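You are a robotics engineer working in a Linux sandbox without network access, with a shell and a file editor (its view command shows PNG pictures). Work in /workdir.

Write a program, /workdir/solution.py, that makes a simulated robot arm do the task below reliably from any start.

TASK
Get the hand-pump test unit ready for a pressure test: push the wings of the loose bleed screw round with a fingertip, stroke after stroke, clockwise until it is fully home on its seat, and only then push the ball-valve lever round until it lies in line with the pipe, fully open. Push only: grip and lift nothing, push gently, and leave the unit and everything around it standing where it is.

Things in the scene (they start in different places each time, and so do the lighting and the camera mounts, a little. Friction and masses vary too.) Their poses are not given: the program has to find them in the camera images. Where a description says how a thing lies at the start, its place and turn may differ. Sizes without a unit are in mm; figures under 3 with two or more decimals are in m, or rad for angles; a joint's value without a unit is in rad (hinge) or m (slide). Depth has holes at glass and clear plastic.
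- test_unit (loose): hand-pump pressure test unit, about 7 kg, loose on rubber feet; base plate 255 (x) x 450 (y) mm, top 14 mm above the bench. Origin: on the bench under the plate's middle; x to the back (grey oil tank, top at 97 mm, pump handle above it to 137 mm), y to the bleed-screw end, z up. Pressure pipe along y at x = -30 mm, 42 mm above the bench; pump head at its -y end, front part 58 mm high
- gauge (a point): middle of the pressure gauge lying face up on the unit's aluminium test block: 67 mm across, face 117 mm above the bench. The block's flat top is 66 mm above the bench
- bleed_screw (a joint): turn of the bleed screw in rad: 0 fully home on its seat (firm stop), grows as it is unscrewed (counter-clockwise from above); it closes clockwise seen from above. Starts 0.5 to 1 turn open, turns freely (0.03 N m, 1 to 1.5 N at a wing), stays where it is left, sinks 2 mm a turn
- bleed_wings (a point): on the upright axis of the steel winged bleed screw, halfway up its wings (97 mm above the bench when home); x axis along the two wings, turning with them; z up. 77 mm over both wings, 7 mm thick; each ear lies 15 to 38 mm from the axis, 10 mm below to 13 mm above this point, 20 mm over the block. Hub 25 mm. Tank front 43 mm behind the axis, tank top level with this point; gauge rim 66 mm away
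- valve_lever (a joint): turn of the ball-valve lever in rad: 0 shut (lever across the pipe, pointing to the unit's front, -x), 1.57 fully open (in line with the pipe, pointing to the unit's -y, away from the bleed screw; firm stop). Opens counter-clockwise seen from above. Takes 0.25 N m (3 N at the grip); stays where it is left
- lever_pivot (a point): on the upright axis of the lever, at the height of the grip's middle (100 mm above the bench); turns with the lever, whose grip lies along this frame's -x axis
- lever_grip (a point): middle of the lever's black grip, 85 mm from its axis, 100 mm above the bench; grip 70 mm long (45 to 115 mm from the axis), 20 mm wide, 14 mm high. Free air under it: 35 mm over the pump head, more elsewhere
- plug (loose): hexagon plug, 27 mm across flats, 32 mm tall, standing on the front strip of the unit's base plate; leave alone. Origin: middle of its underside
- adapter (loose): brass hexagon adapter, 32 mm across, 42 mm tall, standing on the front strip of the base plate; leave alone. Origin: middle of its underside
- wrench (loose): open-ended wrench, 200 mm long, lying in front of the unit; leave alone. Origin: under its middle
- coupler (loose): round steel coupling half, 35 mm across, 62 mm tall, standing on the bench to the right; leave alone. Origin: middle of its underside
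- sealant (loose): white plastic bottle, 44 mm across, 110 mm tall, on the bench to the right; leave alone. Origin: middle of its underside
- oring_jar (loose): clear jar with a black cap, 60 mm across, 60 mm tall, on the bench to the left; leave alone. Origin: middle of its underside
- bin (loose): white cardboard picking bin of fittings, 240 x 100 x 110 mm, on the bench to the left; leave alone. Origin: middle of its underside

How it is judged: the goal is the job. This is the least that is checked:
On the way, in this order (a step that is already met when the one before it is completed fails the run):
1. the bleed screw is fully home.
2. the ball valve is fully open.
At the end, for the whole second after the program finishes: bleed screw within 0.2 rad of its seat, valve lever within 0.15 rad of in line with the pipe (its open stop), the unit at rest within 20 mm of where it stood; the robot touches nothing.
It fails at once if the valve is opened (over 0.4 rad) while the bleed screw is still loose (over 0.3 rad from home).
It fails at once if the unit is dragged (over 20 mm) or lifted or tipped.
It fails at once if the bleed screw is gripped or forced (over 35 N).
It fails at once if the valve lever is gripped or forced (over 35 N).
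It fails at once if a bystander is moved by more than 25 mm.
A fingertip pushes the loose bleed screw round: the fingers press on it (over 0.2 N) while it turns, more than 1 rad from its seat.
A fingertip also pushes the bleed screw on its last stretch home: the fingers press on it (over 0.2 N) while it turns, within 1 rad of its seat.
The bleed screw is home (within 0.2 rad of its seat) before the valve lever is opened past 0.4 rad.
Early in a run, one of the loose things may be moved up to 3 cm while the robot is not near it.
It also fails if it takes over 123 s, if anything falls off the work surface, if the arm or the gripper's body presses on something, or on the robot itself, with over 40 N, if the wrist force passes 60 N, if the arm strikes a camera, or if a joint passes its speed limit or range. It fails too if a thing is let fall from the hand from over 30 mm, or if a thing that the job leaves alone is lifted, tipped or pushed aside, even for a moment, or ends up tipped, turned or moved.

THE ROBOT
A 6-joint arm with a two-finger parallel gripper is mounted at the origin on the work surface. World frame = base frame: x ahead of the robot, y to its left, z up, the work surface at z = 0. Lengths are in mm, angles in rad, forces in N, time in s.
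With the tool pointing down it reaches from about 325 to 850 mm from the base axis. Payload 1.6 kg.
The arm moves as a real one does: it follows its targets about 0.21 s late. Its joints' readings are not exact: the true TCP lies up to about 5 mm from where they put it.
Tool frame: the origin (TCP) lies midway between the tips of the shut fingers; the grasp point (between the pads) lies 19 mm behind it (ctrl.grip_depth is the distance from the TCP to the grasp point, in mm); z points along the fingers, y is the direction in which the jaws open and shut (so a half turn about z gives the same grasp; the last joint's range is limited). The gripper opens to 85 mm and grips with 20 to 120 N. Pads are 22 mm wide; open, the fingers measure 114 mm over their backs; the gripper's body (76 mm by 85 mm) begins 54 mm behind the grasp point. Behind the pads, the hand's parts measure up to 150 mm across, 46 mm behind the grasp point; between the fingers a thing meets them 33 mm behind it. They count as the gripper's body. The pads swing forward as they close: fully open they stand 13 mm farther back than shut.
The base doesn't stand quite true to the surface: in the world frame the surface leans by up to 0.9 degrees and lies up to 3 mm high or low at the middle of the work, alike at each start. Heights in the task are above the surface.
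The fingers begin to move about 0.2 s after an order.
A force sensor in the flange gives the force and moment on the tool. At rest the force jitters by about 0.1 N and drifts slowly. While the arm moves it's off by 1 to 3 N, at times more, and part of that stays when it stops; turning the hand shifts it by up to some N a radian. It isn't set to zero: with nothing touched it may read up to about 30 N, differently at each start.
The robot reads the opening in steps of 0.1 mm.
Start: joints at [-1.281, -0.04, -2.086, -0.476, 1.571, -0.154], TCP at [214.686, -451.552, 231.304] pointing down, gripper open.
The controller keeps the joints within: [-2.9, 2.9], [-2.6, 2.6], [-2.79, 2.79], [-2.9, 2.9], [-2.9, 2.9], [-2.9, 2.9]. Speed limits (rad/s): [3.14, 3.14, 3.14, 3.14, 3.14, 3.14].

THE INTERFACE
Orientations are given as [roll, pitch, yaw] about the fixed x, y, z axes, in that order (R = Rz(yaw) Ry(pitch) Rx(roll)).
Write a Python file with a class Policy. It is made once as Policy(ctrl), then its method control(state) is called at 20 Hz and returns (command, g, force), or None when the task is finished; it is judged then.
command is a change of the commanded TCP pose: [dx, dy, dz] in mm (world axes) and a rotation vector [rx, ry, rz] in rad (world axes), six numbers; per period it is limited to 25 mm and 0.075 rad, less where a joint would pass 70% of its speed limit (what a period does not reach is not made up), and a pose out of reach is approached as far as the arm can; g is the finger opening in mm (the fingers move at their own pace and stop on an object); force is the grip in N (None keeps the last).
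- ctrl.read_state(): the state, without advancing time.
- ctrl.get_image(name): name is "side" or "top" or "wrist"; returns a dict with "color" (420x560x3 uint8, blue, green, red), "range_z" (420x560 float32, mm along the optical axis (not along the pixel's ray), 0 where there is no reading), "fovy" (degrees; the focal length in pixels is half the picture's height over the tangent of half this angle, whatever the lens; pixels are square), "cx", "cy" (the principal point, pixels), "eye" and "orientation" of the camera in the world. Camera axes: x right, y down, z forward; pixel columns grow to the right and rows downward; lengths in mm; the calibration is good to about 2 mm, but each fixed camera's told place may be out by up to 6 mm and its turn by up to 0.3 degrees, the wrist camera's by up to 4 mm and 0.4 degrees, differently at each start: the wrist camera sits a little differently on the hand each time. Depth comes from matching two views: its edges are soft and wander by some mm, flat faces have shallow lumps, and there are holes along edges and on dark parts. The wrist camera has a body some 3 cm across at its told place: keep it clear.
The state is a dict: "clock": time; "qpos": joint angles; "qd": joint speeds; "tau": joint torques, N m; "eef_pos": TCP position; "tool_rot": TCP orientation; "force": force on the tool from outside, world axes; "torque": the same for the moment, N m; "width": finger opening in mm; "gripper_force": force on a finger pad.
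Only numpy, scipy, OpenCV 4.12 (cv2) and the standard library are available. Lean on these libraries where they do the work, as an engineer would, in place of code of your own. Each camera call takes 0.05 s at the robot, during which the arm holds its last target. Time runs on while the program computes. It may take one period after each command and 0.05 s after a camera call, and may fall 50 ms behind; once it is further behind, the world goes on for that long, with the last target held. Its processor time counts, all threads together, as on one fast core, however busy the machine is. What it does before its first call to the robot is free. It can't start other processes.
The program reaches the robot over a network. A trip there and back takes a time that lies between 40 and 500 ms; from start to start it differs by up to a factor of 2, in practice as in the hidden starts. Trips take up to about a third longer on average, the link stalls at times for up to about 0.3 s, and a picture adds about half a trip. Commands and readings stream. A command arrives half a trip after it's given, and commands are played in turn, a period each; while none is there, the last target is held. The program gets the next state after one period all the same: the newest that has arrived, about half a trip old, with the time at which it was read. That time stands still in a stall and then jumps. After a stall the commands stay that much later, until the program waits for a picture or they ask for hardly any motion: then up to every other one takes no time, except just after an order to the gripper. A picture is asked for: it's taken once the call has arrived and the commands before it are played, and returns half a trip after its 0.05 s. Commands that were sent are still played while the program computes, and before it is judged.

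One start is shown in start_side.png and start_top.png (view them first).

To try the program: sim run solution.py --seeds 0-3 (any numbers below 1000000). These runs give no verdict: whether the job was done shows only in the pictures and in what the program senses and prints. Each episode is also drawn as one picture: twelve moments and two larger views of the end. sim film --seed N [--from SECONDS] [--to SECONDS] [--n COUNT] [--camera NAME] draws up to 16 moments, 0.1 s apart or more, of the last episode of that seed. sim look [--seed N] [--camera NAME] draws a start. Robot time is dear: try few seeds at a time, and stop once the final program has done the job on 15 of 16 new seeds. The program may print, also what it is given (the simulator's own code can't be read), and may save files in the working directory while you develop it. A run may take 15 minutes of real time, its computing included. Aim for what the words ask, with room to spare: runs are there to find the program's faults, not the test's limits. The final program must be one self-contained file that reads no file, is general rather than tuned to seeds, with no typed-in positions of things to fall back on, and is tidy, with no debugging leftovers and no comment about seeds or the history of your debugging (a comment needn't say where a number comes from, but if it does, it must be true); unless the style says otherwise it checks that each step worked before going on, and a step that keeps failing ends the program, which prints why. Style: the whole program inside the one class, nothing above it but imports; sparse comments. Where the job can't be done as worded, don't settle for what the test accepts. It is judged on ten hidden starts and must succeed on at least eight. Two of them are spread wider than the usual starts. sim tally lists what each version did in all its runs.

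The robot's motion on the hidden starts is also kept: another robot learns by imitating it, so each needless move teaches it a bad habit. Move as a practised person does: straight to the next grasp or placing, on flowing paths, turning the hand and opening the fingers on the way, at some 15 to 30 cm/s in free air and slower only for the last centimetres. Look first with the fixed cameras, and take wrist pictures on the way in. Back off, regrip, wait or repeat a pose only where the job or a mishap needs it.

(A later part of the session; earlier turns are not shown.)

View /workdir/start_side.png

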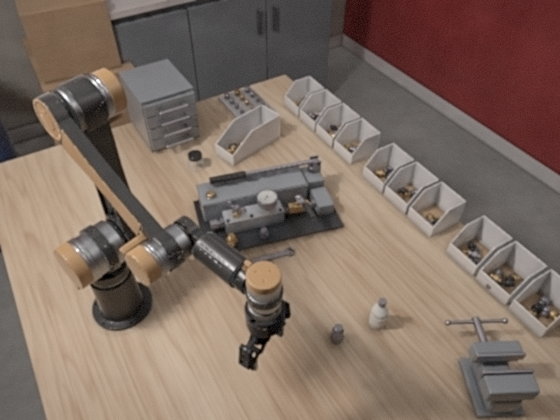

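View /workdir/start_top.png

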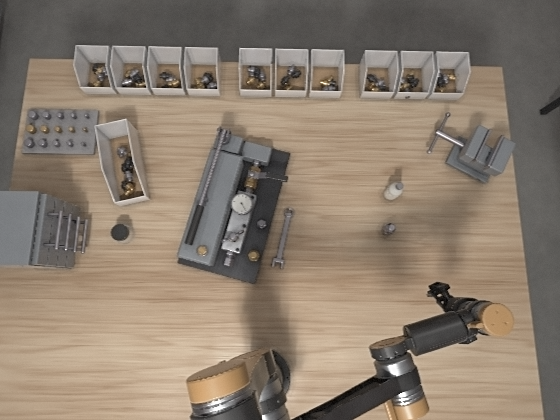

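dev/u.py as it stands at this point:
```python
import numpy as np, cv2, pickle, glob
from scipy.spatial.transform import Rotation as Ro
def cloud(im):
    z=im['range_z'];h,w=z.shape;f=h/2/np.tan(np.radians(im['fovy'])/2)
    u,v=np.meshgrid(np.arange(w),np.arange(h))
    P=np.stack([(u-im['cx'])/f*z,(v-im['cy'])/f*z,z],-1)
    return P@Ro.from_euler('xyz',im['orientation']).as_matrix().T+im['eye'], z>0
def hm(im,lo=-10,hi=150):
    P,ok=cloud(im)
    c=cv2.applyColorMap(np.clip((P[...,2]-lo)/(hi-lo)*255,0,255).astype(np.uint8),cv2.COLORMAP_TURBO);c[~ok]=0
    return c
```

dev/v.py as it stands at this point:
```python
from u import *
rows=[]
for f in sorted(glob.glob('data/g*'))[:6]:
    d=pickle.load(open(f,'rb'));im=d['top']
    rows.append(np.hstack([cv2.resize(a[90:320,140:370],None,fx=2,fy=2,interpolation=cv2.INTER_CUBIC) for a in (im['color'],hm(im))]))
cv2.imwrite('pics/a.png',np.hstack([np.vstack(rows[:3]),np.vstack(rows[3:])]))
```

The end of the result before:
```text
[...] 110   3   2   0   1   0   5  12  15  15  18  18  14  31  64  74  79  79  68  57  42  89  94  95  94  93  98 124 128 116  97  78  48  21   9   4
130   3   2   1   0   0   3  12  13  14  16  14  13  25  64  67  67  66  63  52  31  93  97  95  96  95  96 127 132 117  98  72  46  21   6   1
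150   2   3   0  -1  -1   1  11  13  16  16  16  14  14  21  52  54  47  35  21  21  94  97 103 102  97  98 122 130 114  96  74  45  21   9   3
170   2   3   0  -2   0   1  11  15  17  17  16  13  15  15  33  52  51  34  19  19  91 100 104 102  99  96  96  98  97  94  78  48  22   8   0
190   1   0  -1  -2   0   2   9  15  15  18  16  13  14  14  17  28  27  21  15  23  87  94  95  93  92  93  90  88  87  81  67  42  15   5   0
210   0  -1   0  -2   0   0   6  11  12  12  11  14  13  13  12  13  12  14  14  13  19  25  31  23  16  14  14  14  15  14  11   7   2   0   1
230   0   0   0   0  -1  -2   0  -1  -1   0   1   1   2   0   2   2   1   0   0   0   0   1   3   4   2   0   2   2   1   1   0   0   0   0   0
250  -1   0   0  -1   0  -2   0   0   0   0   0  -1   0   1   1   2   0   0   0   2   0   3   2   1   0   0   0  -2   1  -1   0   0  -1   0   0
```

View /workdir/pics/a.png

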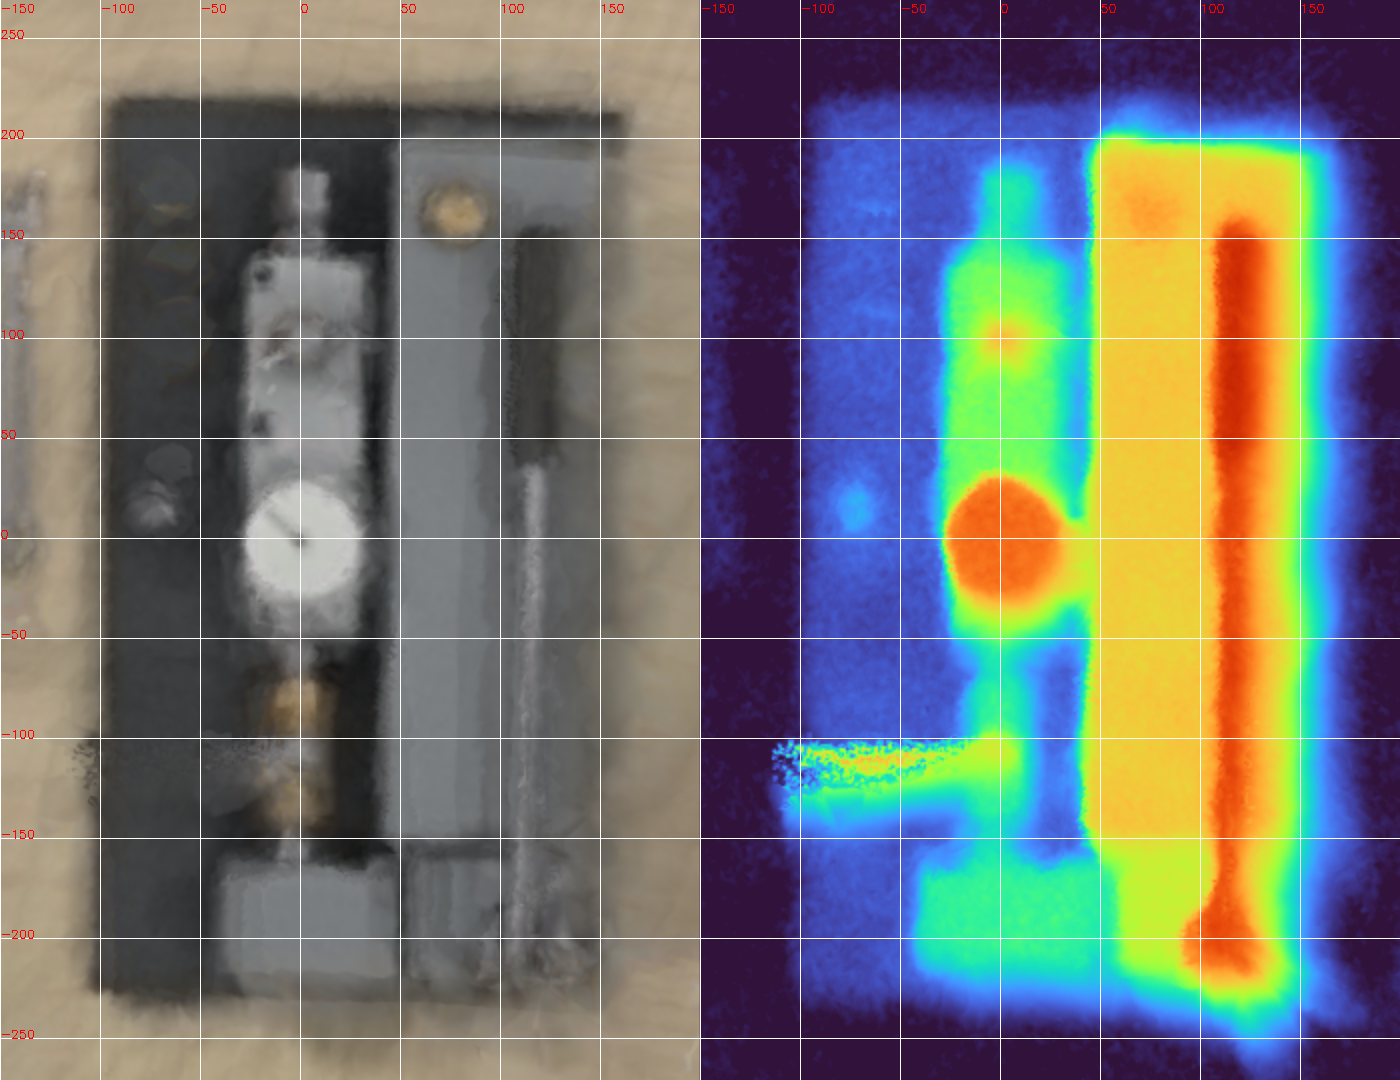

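```bash
cd /workdir; cat > dev/base.py <<'E'
import cv2
import numpy as np
from scipy.ndimage import gaussian_filter1d, map_coordinates
from scipy.optimize import least_squares
from scipy.spatial.transform import Rotation
import pickle, os, time

class Policy:
    DT = 0.05
    BOXES = [(-97.5, 157.5, -230, 220, 14), (-15, 15, -165, 185, 52), (-30, 30, -48, 140, 66),
             (-43, 50, -220, -163, 58), (50, 140, -220, -152, 84), (43, 148, -152, 198, 97),
             (105, 127, -220, 155, 128)]
    def __init__(self, ctrl):
        cv2.setNumThreads(1)
        self.ctrl = ctrl
        self.job = self.run()
        self.log=[]; self.d={}; self.tag=''

    def control(self, state):
        self.state = state
        try:
            pose = next(self.job)
        except StopIteration:
            self.d['log']=self.log
            pickle.dump(self.d,open('/workdir/data/%s_%d.pkl'%(self.NAME,int(self.d['top']['eye'][0]*100)),'wb'))
            return None
        step = pose - self.cmd
        self.cmd = pose.copy()
        self.log.append((self.tag,pose.copy(),dict(state)))
        return [*step[:3], 0.0, 0.0, step[3]], 0.0, 20.0

    @staticmethod
    def rot(a):
        return np.array([[np.cos(a), -np.sin(a)], [np.sin(a), np.cos(a)]])

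    @staticmethod
    def cloud(image):
        z = image["range_z"]
        f = z.shape[0] / 2 / np.tan(np.radians(image["fovy"]) / 2)
        v, u = np.indices(z.shape)
        local = np.stack([(u - image["cx"]) / f * z, (v - image["cy"]) / f * z, z], -1)
        return local @ Rotation.from_euler("xyz", image["orientation"]).as_matrix().T + image["eye"], z > 0

    def model(self, x, y):
        h = np.zeros(x.shape, np.float32)
        for x0, x1, y0, y1, top in self.BOXES:
            h[(x > x0) & (x < x1) & (y > y0) & (y < y1)] = top
        h[np.hypot(x, y) < 33.5] = 117
        return h

    def find_unit(self, image):
        pts, ok = self.cloud(image)
        pts = pts[ok]
        pts = pts[(pts[:, 0] > 100) & (pts[:, 0] < 1050) & (abs(pts[:, 1]) < 600) & (pts[:, 2] > -50)]
        low = pts[pts[:, 2] < 40][::7]
        design = np.c_[low[:, :2], np.ones(len(low))]
        keep = np.ones(len(low), bool)
        for band in (15, 8, 5, 4, 4):
            plane = np.linalg.lstsq(design[keep], low[keep, 2], rcond=None)[0]
            keep = abs(design @ plane - low[:, 2]) < band
        height = pts[:, 2] - pts[:, :2] @ plane[:2] - plane[2]
        cell, corner = 8.0, np.array([-100.0, -800.0])
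        ij = np.round((pts[:, :2] - corner) / cell).astype(int)
        grid = np.full((170, 200), -1, np.float32)
        np.maximum.at(grid, (ij[:, 0], ij[:, 1]), np.clip(height, 0, 160).astype(np.float32))
        seen = (grid >= 0).astype(np.float32)
        grid *= seen
        half = 37
        offsets = (np.moveaxis(np.indices((2 * half + 1,) * 2), 0, -1) - half) * cell
        best = (np.inf,)
        for yaw in np.arange(-np.pi, np.pi, np.radians(5)):
            x, y = np.moveaxis(offsets @ self.rot(yaw), -1, 0)
            h = self.model(x, y)
            w = ((x > -120) & (x < 180) & (abs(y) < 245)).astype(np.float32)
            corr = lambda a, b: cv2.matchTemplate(a, b, cv2.TM_CCORR)
            cost = (corr(grid ** 2 + (1 - seen) * 1500, w) - 2 * corr(grid, h) + corr(seen, h * h)) / w.sum()
            at = np.unravel_index(cost.argmin(), cost.shape)
            if cost[at] < best[0]:
                best = (cost[at], *(corner + (np.array(at) + half) * cell), yaw)
        pose,fit=self.fit_unit(pts[:,:2],height,np.array(best[1:]))
        return pose,plane,best[0]**.5,fit

    def fit_unit(self, xy, height, pose, blurs=(6,3)):
        x, y = np.meshgrid(np.arange(-150, 200, 2.0), np.arange(-280, 280, 2.0), indexing="ij")
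        sharp = self.model(x, y)
        local = (xy - pose[:2]) @ self.rot(pose[2])
        near = (local[:, 0] > -50) & (local[:, 0] < 175) & (abs(local[:, 1]) < 240)
        every = max(1, near.sum() // 6000)
        xy, height = xy[near][::every], height[near][::every]
        for blur in blurs:
            soft = cv2.GaussianBlur(sharp, None, blur / 2)
            def misfit(p):
                q = ((xy - p[:2]) @ self.rot(p[2]) + [150, 280]) / 2
                return map_coordinates(soft, q.T, order=1, mode="nearest") - height
            r = least_squares(misfit, pose, loss="cauchy", f_scale=10, x_scale=[1, 1, 0.005], max_nfev=15)
            pose = r.x
        return pose, np.mean(abs(r.fun) < 10)

    def plan(self, poses, speeds, radius=0.0, accel=600.0, v0=0., v1=0.):
        scale = np.array([1, 1, 1, 200.0])
        poses = np.vstack([self.cmd, poses]) * scale
        knots = np.r_[0, np.cumsum(np.linalg.norm(np.diff(poses, axis=0), axis=1) + 1e-6)]
        s = np.linspace(0, knots[-1], int(knots[-1] * 2) + 3)
        path = np.column_stack([np.interp(s, knots, c) for c in poses.T])
        if radius:
            n = min(len(s) - 1, int(8 * radius))
            padded = np.pad(path, ((n, n), (0, 0)), "reflect", reflect_type="odd")
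            path = gaussian_filter1d(padded, min(2 * radius, n / 4), axis=0)[n:-n]
        v = np.broadcast_to(speeds, len(poses) - 1)[np.clip(np.searchsorted(knots, s) - 1, 0, len(poses) - 2)].astype(float)
        ds = np.linalg.norm(np.diff(path, axis=0), axis=1)
        v[0], v[-1] = v0, v1
        run = 2 * accel * np.r_[0, np.cumsum(ds)]
        v = np.sqrt(np.maximum(0,np.minimum(np.minimum.accumulate(v * v - run) + run, np.minimum.accumulate((v * v + run)[::-1])[::-1] - run)))
        t = np.r_[0, np.cumsum(2 * ds / (v[1:] + v[:-1] + 1e-9))]
        ticks = np.linspace(0, t[-1], int(np.ceil(t[-1] / self.DT)) + 1)[1:]
        return np.column_stack([np.interp(ticks, t, c) for c in path.T]) / scale

    def at(self, x, y, h, turn=0.0):
        xy = self.unit[:2] + self.rot(self.unit[2]) @ [x, y]
        return np.array([*xy, self.bench + h, self.unit[2] + self.flip + turn])
    def hold(self,t):
        for _ in range(int(t/self.DT)): yield self.cmd
    def start(self):
        self.cmd = np.r_[self.state["eef_pos"], self.state["tool_rot"][2]]
        self.d['top']=self.ctrl.get_image('top')
        t=time.process_time()
        self.unit,plane,c,fit=self.find_unit(self.d['top'])
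        print(self.unit,plane,c,fit,time.process_time()-t)
        self.d['unit']=self.unit.copy()
        self.bench=0
        az=np.arctan2(self.unit[1],self.unit[0])-0.13
        self.flip=-np.pi*np.round((self.unit[2]-az)/np.pi)
        self.side=np.cos(self.flip)
E
cat > dev/t.py <<'E'
from u import *
from base import Policy
import time
p=Policy(None)
for f in sorted(glob.glob('data/g*')):
    d=pickle.load(open(f,'rb'));t=time.time();r=p.find_unit(d['top']);print(r[0][:2],np.degrees(r[0][2]),r[2:],time.time()-t)
E
python3 dev/t.py
(cat dev/base.py; cat <<'E'
    NAME='w'
    def run(self):
        self.start()
        yield from self.plan([self.at(-45*self.side,45,200)],280)
        yield from self.hold(.4)
        self.d['w0']=self.ctrl.get_image('wrist')
        yield from self.plan([self.at(-35*self.side,85,150)],200)
        yield from self.hold(.4)
        self.d['w1']=self.ctrl.get_image('wrist')
        yield from self.plan([self.at(-45*self.side,-90,160)],200)
        yield from self.hold(.4)
        self.d['w2']=self.ctrl.get_image('wrist')
E
) > dev/e1.py; sim run dev/e1.py --seeds 0-3
cat > dev/v.py <<'E'
from u import *
rows=[]
for f in sorted(glob.glob('data/w_*'))[:4]:
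    d=pickle.load(open(f,'rb'))
    rows.append(np.hstack([d['w0']['color'],d['w1']['color'],hm(d['w1'],40,140),d['w2']['color']]))
cv2.imwrite('pics/a.png',np.vstack(rows))
E
python3 dev/v.py
```

View /workdir/pics/a.png

```text
seed 0: ran (11.16 s, 0.16 s of it while the program computed)
  peaks (forces smoothed over 0.04 s; joint_speed as a share of its limit): {'wrist_N': 0.61, 'joint_speed': 0.23}
  printed:
    [591.23893252  34.26834666  -1.37803001] [-0.00529045  0.00545792 -0.46642344] 21.686068 0.7967231021299837 0.342545992
seed 1: ran (9.72 s, 0.14 s of it while the program computed)
  peaks (forces smoothed over 0.04 s; joint_speed as a share of its limit): {'wrist_N': 0.73, 'joint_speed': 0.18}
  printed:
    [ 6.81840272e+02 -9.21919697e+00  2.75000741e-01] [-4.04612908e-03  9.43101464e-03 -1.11478859e+01] 25.270914 0.6990952884502408 0.325021209
seed 2: ran (10.97 s, 0.1 s of it while the program computed)
  peaks (forces smoothed over 0.04 s; joint_speed as a share of its limit): {'wrist_N': 1.28, 'joint_speed': 0.19}
  printed:
    [ 5.46356662e+02 -2.49100397e-02  3.57178915e-01] [-1.75178534e-03  5.23625801e-03  3.30993780e+00] 23.905651 0.7305125014141871 0.287565634
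seed 3: ran (9.4 s, 0.14 s of it while the program computed)
  peaks (forces smoothed over 0.04 s; joint_speed as a share of its limit): {'wrist_N': 0.67, 'joint_speed': 0.28}
  printed:
    [568.94555495 -58.00176673   1.49389345] [-4.92702492e-03  5.44720517e-04  1.24911911e+01] 20.311537 0.8141153081510935 0.35740269300000005
seed 0 drawn, picture: /workdir/pics/film_10_0.png
seed 1 drawn, picture: /workdir/pics/film_10_1.png
seed 2 drawn, picture: /workdir/pics/film_10_2.png
seed 3 drawn, picture: /workdir/pics/film_10_3.png
4 run
Traceback (most recent call last):
  File "/workdir/dev/t.py", line 4, in <module>
    p=Policy(None)
  File "/workdir/dev/base.py", line 16, in __init__
    self.job = self.run()
               ^^^^^^^^
AttributeError: 'Policy' object has no attribute 'run'
```

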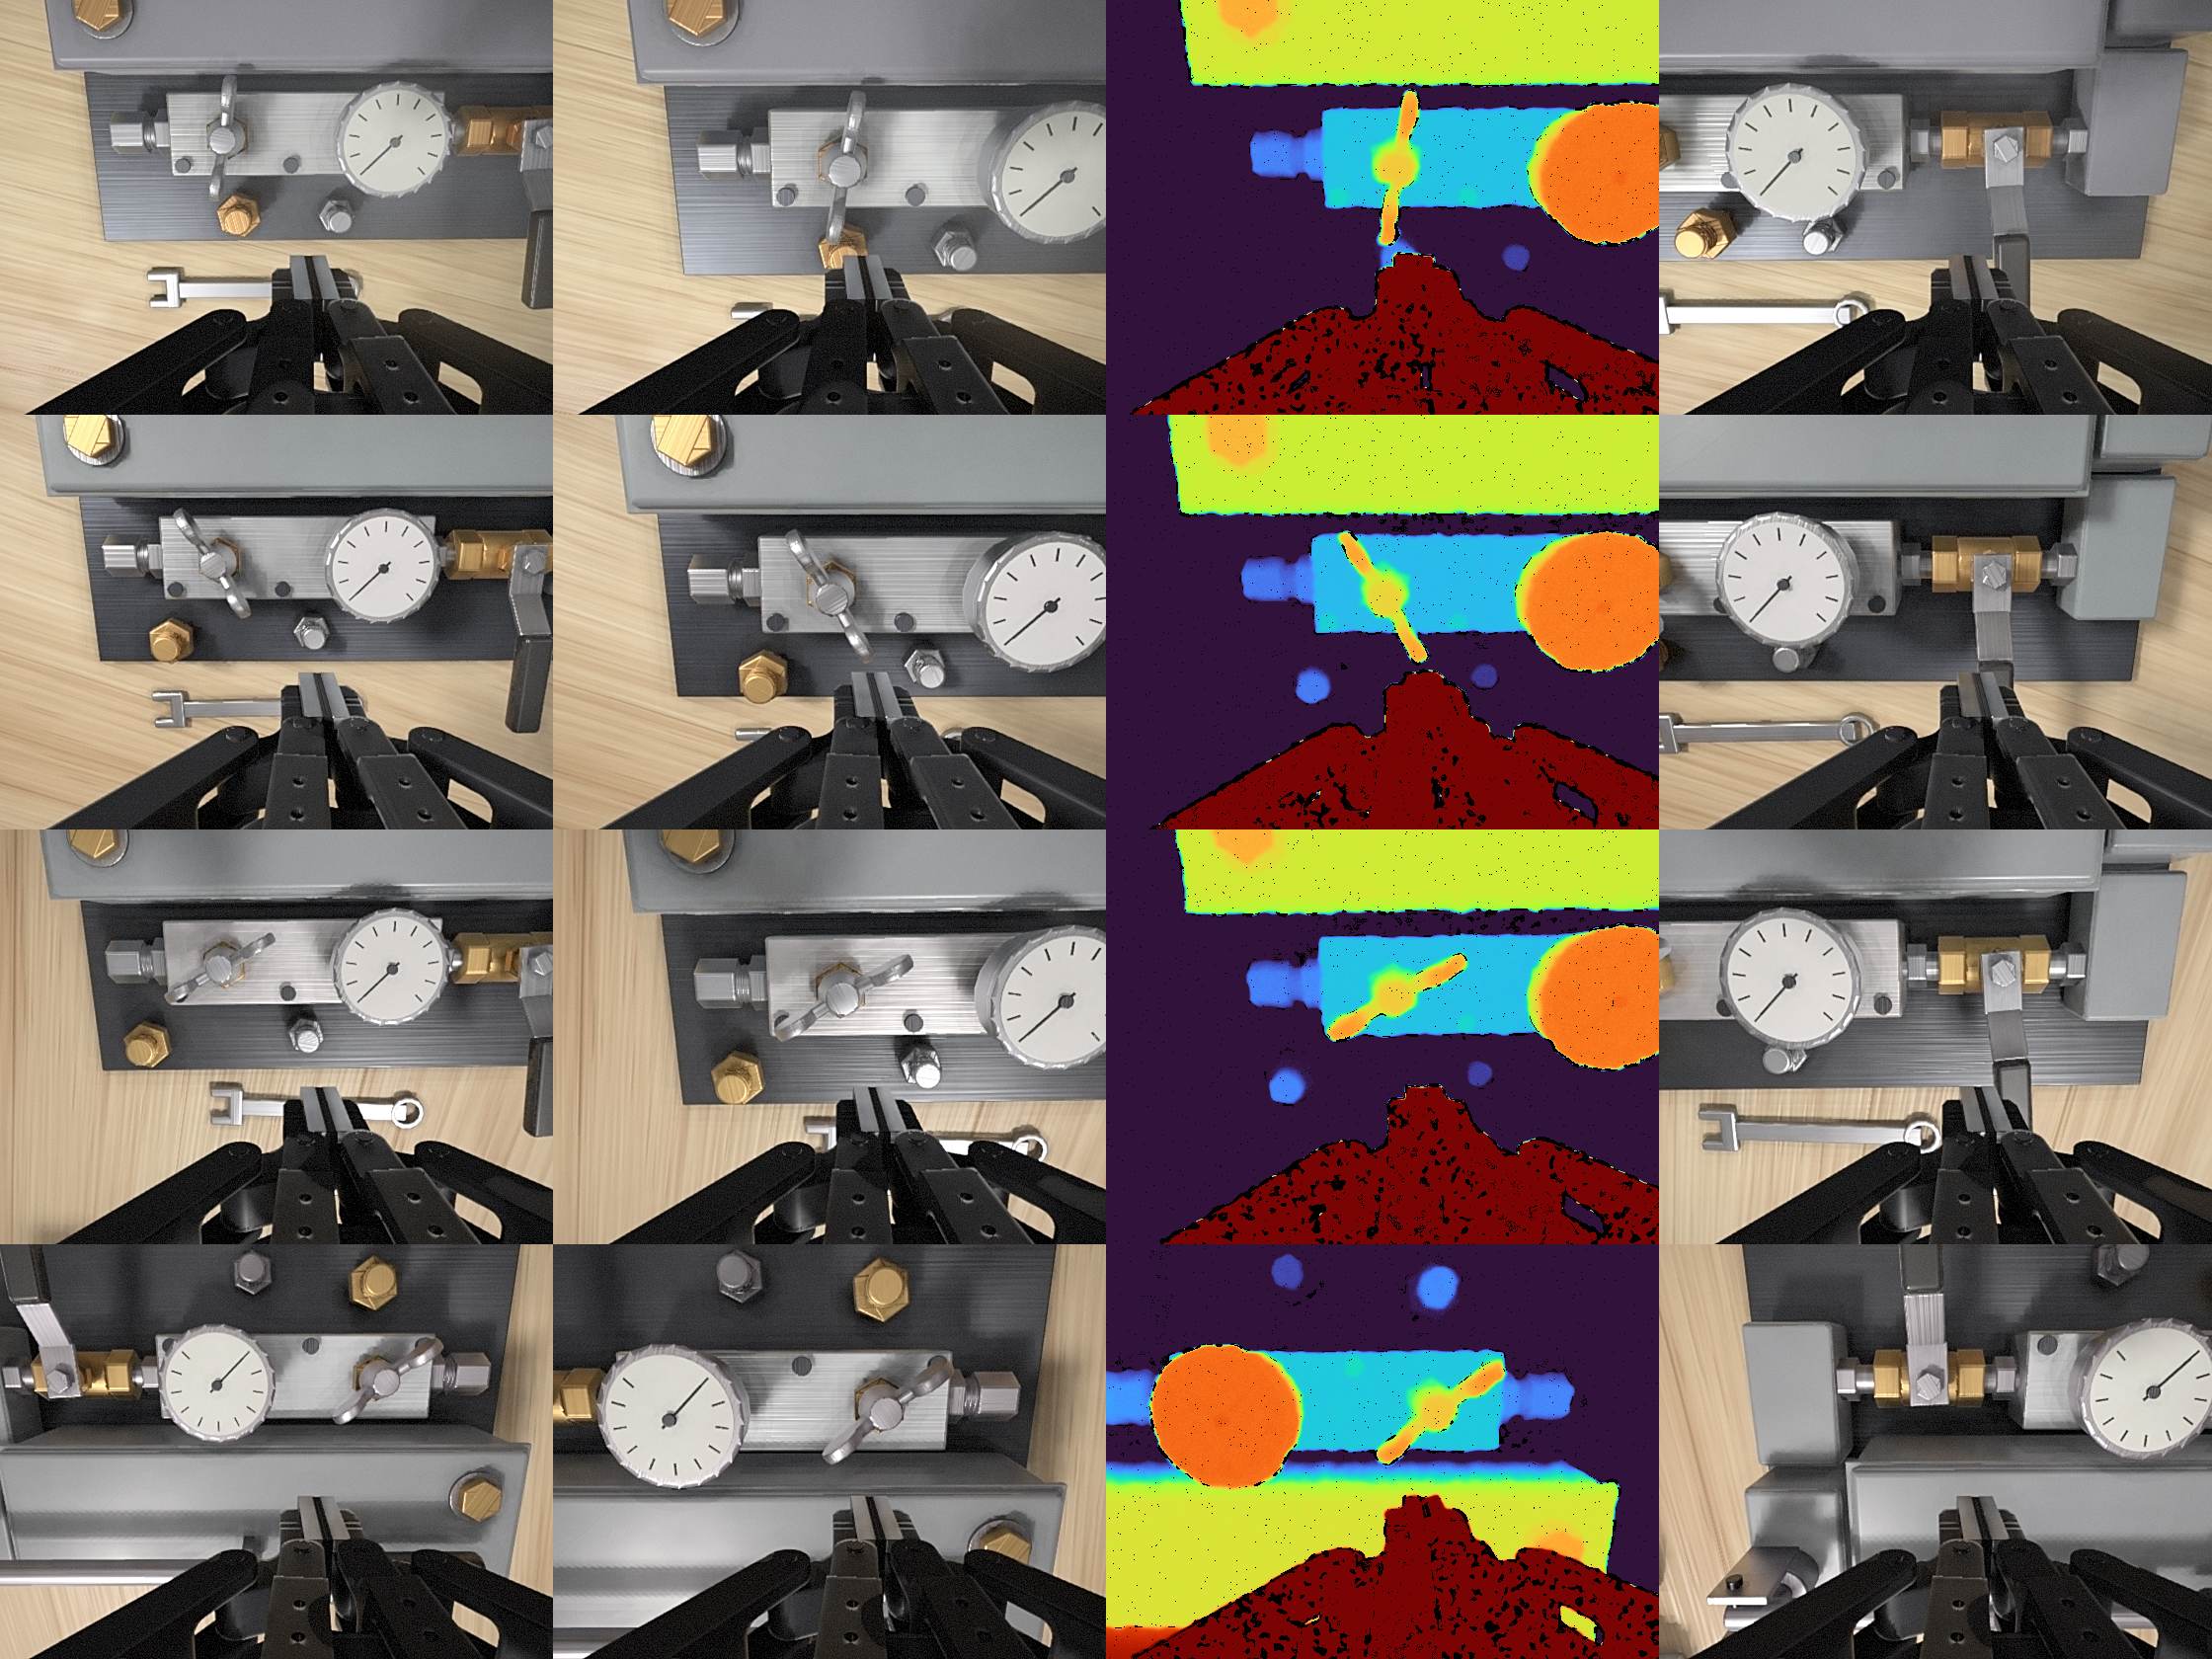

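```bash
cd /workdir; cat > dev/m2.py <<'E'
from u import *
from base import Policy
Policy.run=lambda s:None
p=Policy(None)
rows=[];fr=[]
np.set_printoptions(precision=2,suppress=True,linewidth=200)
def ras(X,Y,V,x0,x1,y0,y1,k,lo,hi):
    g=np.full((int((y1-y0)*k),int((x1-x0)*k)),-999.)
    i=((Y-y0)*k).astype(int);j=((X-x0)*k).astype(int);m=(i>=0)&(j>=0)&(i<g.shape[0])&(j<g.shape[1])
    np.maximum.at(g,(i[m],j[m]),V[m]);g=cv2.dilate(g,np.ones((2,2)))
    c=cv2.applyColorMap(np.clip((g-lo)/(hi-lo)*255,0,255).astype(np.uint8),cv2.COLORMAP_TURBO);c[g<-900]=0
    return c
for f in sorted(glob.glob('data/w_*')):
    d=pickle.load(open(f,'rb'));L=d['log']
    for n in ('w0','w1','w2'):
        im=d[n];P,ok=cloud(im)
        Rc=Ro.from_euler('xyz',im['orientation']).as_matrix()
        w=d0=pickle.load(open(sorted(glob.glob('data/g*'))[0],'rb'))
        Rt=Ro.from_euler('xyz',w['st']['tool_rot']).as_matrix();Rw=Ro.from_euler('xyz',w['wrist']['orientation']).as_matrix()
        Rtc=Rt.T@Rw;ttc=Rt.T@(w['wrist']['eye']-w['st']['eef_pos'])
        T=((P-im['eye'])@Rc)@Rtc.T+ttc
        fing=ok&(T[...,2]<12)
        if n=='w0':
            print(ttc,Ro.from_matrix(Rtc).as_euler('xyz'))
            F=T[fing];fr.append(np.hstack([ras(F[:,1],-F[:,2],F[:,0],-40,40,-10,70,4,0,25),ras(F[:,0],-F[:,2],-abs(F[:,1]),-40,40,-10,70,4,-25,0)]))
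            m=F[(F[:,2]>-16)&(F[:,2]<-4)];print('finger',np.median(m[:,0]),np.percentile(m[:,1],[2,50,98]),np.percentile(F[:,2],[99,99.8,99.95]))
        Q=P[ok&~fing];pose,fit=p.fit_unit(Q[:,:2],Q[:,2],d['unit'],(6,3,1.5));print(n,pose-d['unit'],np.degrees(pose[2]-d['unit'][2]),fit)
        U=(Q[:,:2]-pose[:2])@p.rot(pose[2])
        print('  gauge h',np.median(Q[np.hypot(*U.T)<25,2]),'tank',np.median(Q[(abs(U[:,0]-65)<12)&(abs(U[:,1]-20)<100),2]),'block',np.median(Q[(abs(U[:,0])<15)&(abs(U[:,1]-50)<8),2]))
        if n=='w0': r=[]
        if n!='w1':
            c=ras(U[:,1],U[:,0],Q[:,2],-220,220,-130,130,2,40,130)
            for y in range(-200,220,50):cv2.line(c,((y+220)*2,0),((y+220)*2,520),(255,255,255))
            for x in range(-100,130,50):cv2.line(c,(0,(x+130)*2),(880,(x+130)*2),(255,255,255))
            r.append(c)
    rows.append(np.hstack(r))
cv2.imwrite('pics/a.png',np.vstack(rows[:3]));cv2.imwrite('pics/b.png',np.vstack([np.hstack(fr[:2]),np.hstack(fr[2:])]))
E
python3 dev/m2.py
```

View /workdir/pics/a.png

View /workdir/pics/b.png

```text
[  67.43  -16.2  -141.6 ] [-0.27  0.    1.57]
finger 7.8595439849705535 [-23.41  -4.47  33.67] [-9.99  2.14  8.01]
w0 [-1.42 -4.7   0.01] 0.4308741593891473 0.8072825568452854
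  gauge h 117.03681853653973 tank 97.272981081976 block 66.65698724803934
w1 [-1.11 -4.28  0.01] 0.4992535058087494 0.8370058327932599
  gauge h 116.73788926282187 tank 97.23118879186902 block 66.41789140490314
w2 [-2.45 -8.13  0.  ] 0.025182275517867173 0.8127179146604682
  gauge h 116.68888106507697 tank 96.81284019815425 block 72.48252257360646
[  67.43  -16.2  -141.6 ] [-0.27  0.    1.57]
finger 7.009412906338746 [-23.33  -1.33  31.74] [-8.88  0.93  9.31]
w0 [-9.39 -3.04  0.  ] 0.19801846564968414 0.8344685569459844
  gauge h 116.01128759883781 tank 96.18822732849713 block 65.1656255906284
w1 [-11.29   0.42   0.  ] 0.09580310535072901 0.8533080688457287
  gauge h 115.90606134329782 tank 96.27924037186801 block 65.3191979372347
w2 [-11.64  -0.87  -0.  ] -0.2744048691437998 0.8137115839243498
  gauge h 115.00421632288328 tank 95.2154338160102 block 65.2576062746374
[  67.43  -16.2  -141.6 ] [-0.27  0.    1.57]
finger 8.689535027820092 [-21.75  -1.41  26.11] [-10.06   1.97   8.86]
w0 [-4.75  0.01  0.02] 0.9959252469334516 0.8099583733589497
  gauge h 116.8378210973992 tank 96.98885458655825 block 66.2833206532348
w1 [-3.17 -0.1   0.02] 0.9927622624403599 0.8279729506844796
  gauge h 116.51016007086872 tank 96.81802014429954 block 66.06555417423392
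w2 [-5.26  1.81  0.01] 0.5243902043884849 0.796275664491485
  gauge h 117.70314189856973 tank 97.68478145158052 block 75.35521467185876
[  67.43  -16.2  -141.6 ] [-0.27  0.    1.57]
finger 10.715437446979116 [-41.69  -1.02  49.79] [-11.9   -1.64   6.41]
w0 [3.65 0.3  0.  ] 0.09002320488204164 0.7539893617021277
  gauge h 118.39807675238126 tank 98.7912309427078 block 67.6412444978456
w1 [2.93 0.53 0.01] 0.3025030863369641 0.7687259923175416
  gauge h 118.31400586347343 tank 98.73672823812257 block 67.67016679927457
w2 [ 4.35 -1.47  0.01] 0.7051893730796276 0.7385043364424808
  gauge h 117.60585146310632 tank 98.08954694020609 block nan
numpy/_core/fromnumeric.py:3860: RuntimeWarning: Mean of empty slice.
  return _methods._mean(a, axis=axis, dtype=dtype,
numpy/_core/_methods.py:144: RuntimeWarning: invalid value encountered in scalar divide
  ret = ret.dtype.type(ret / rcount)
```

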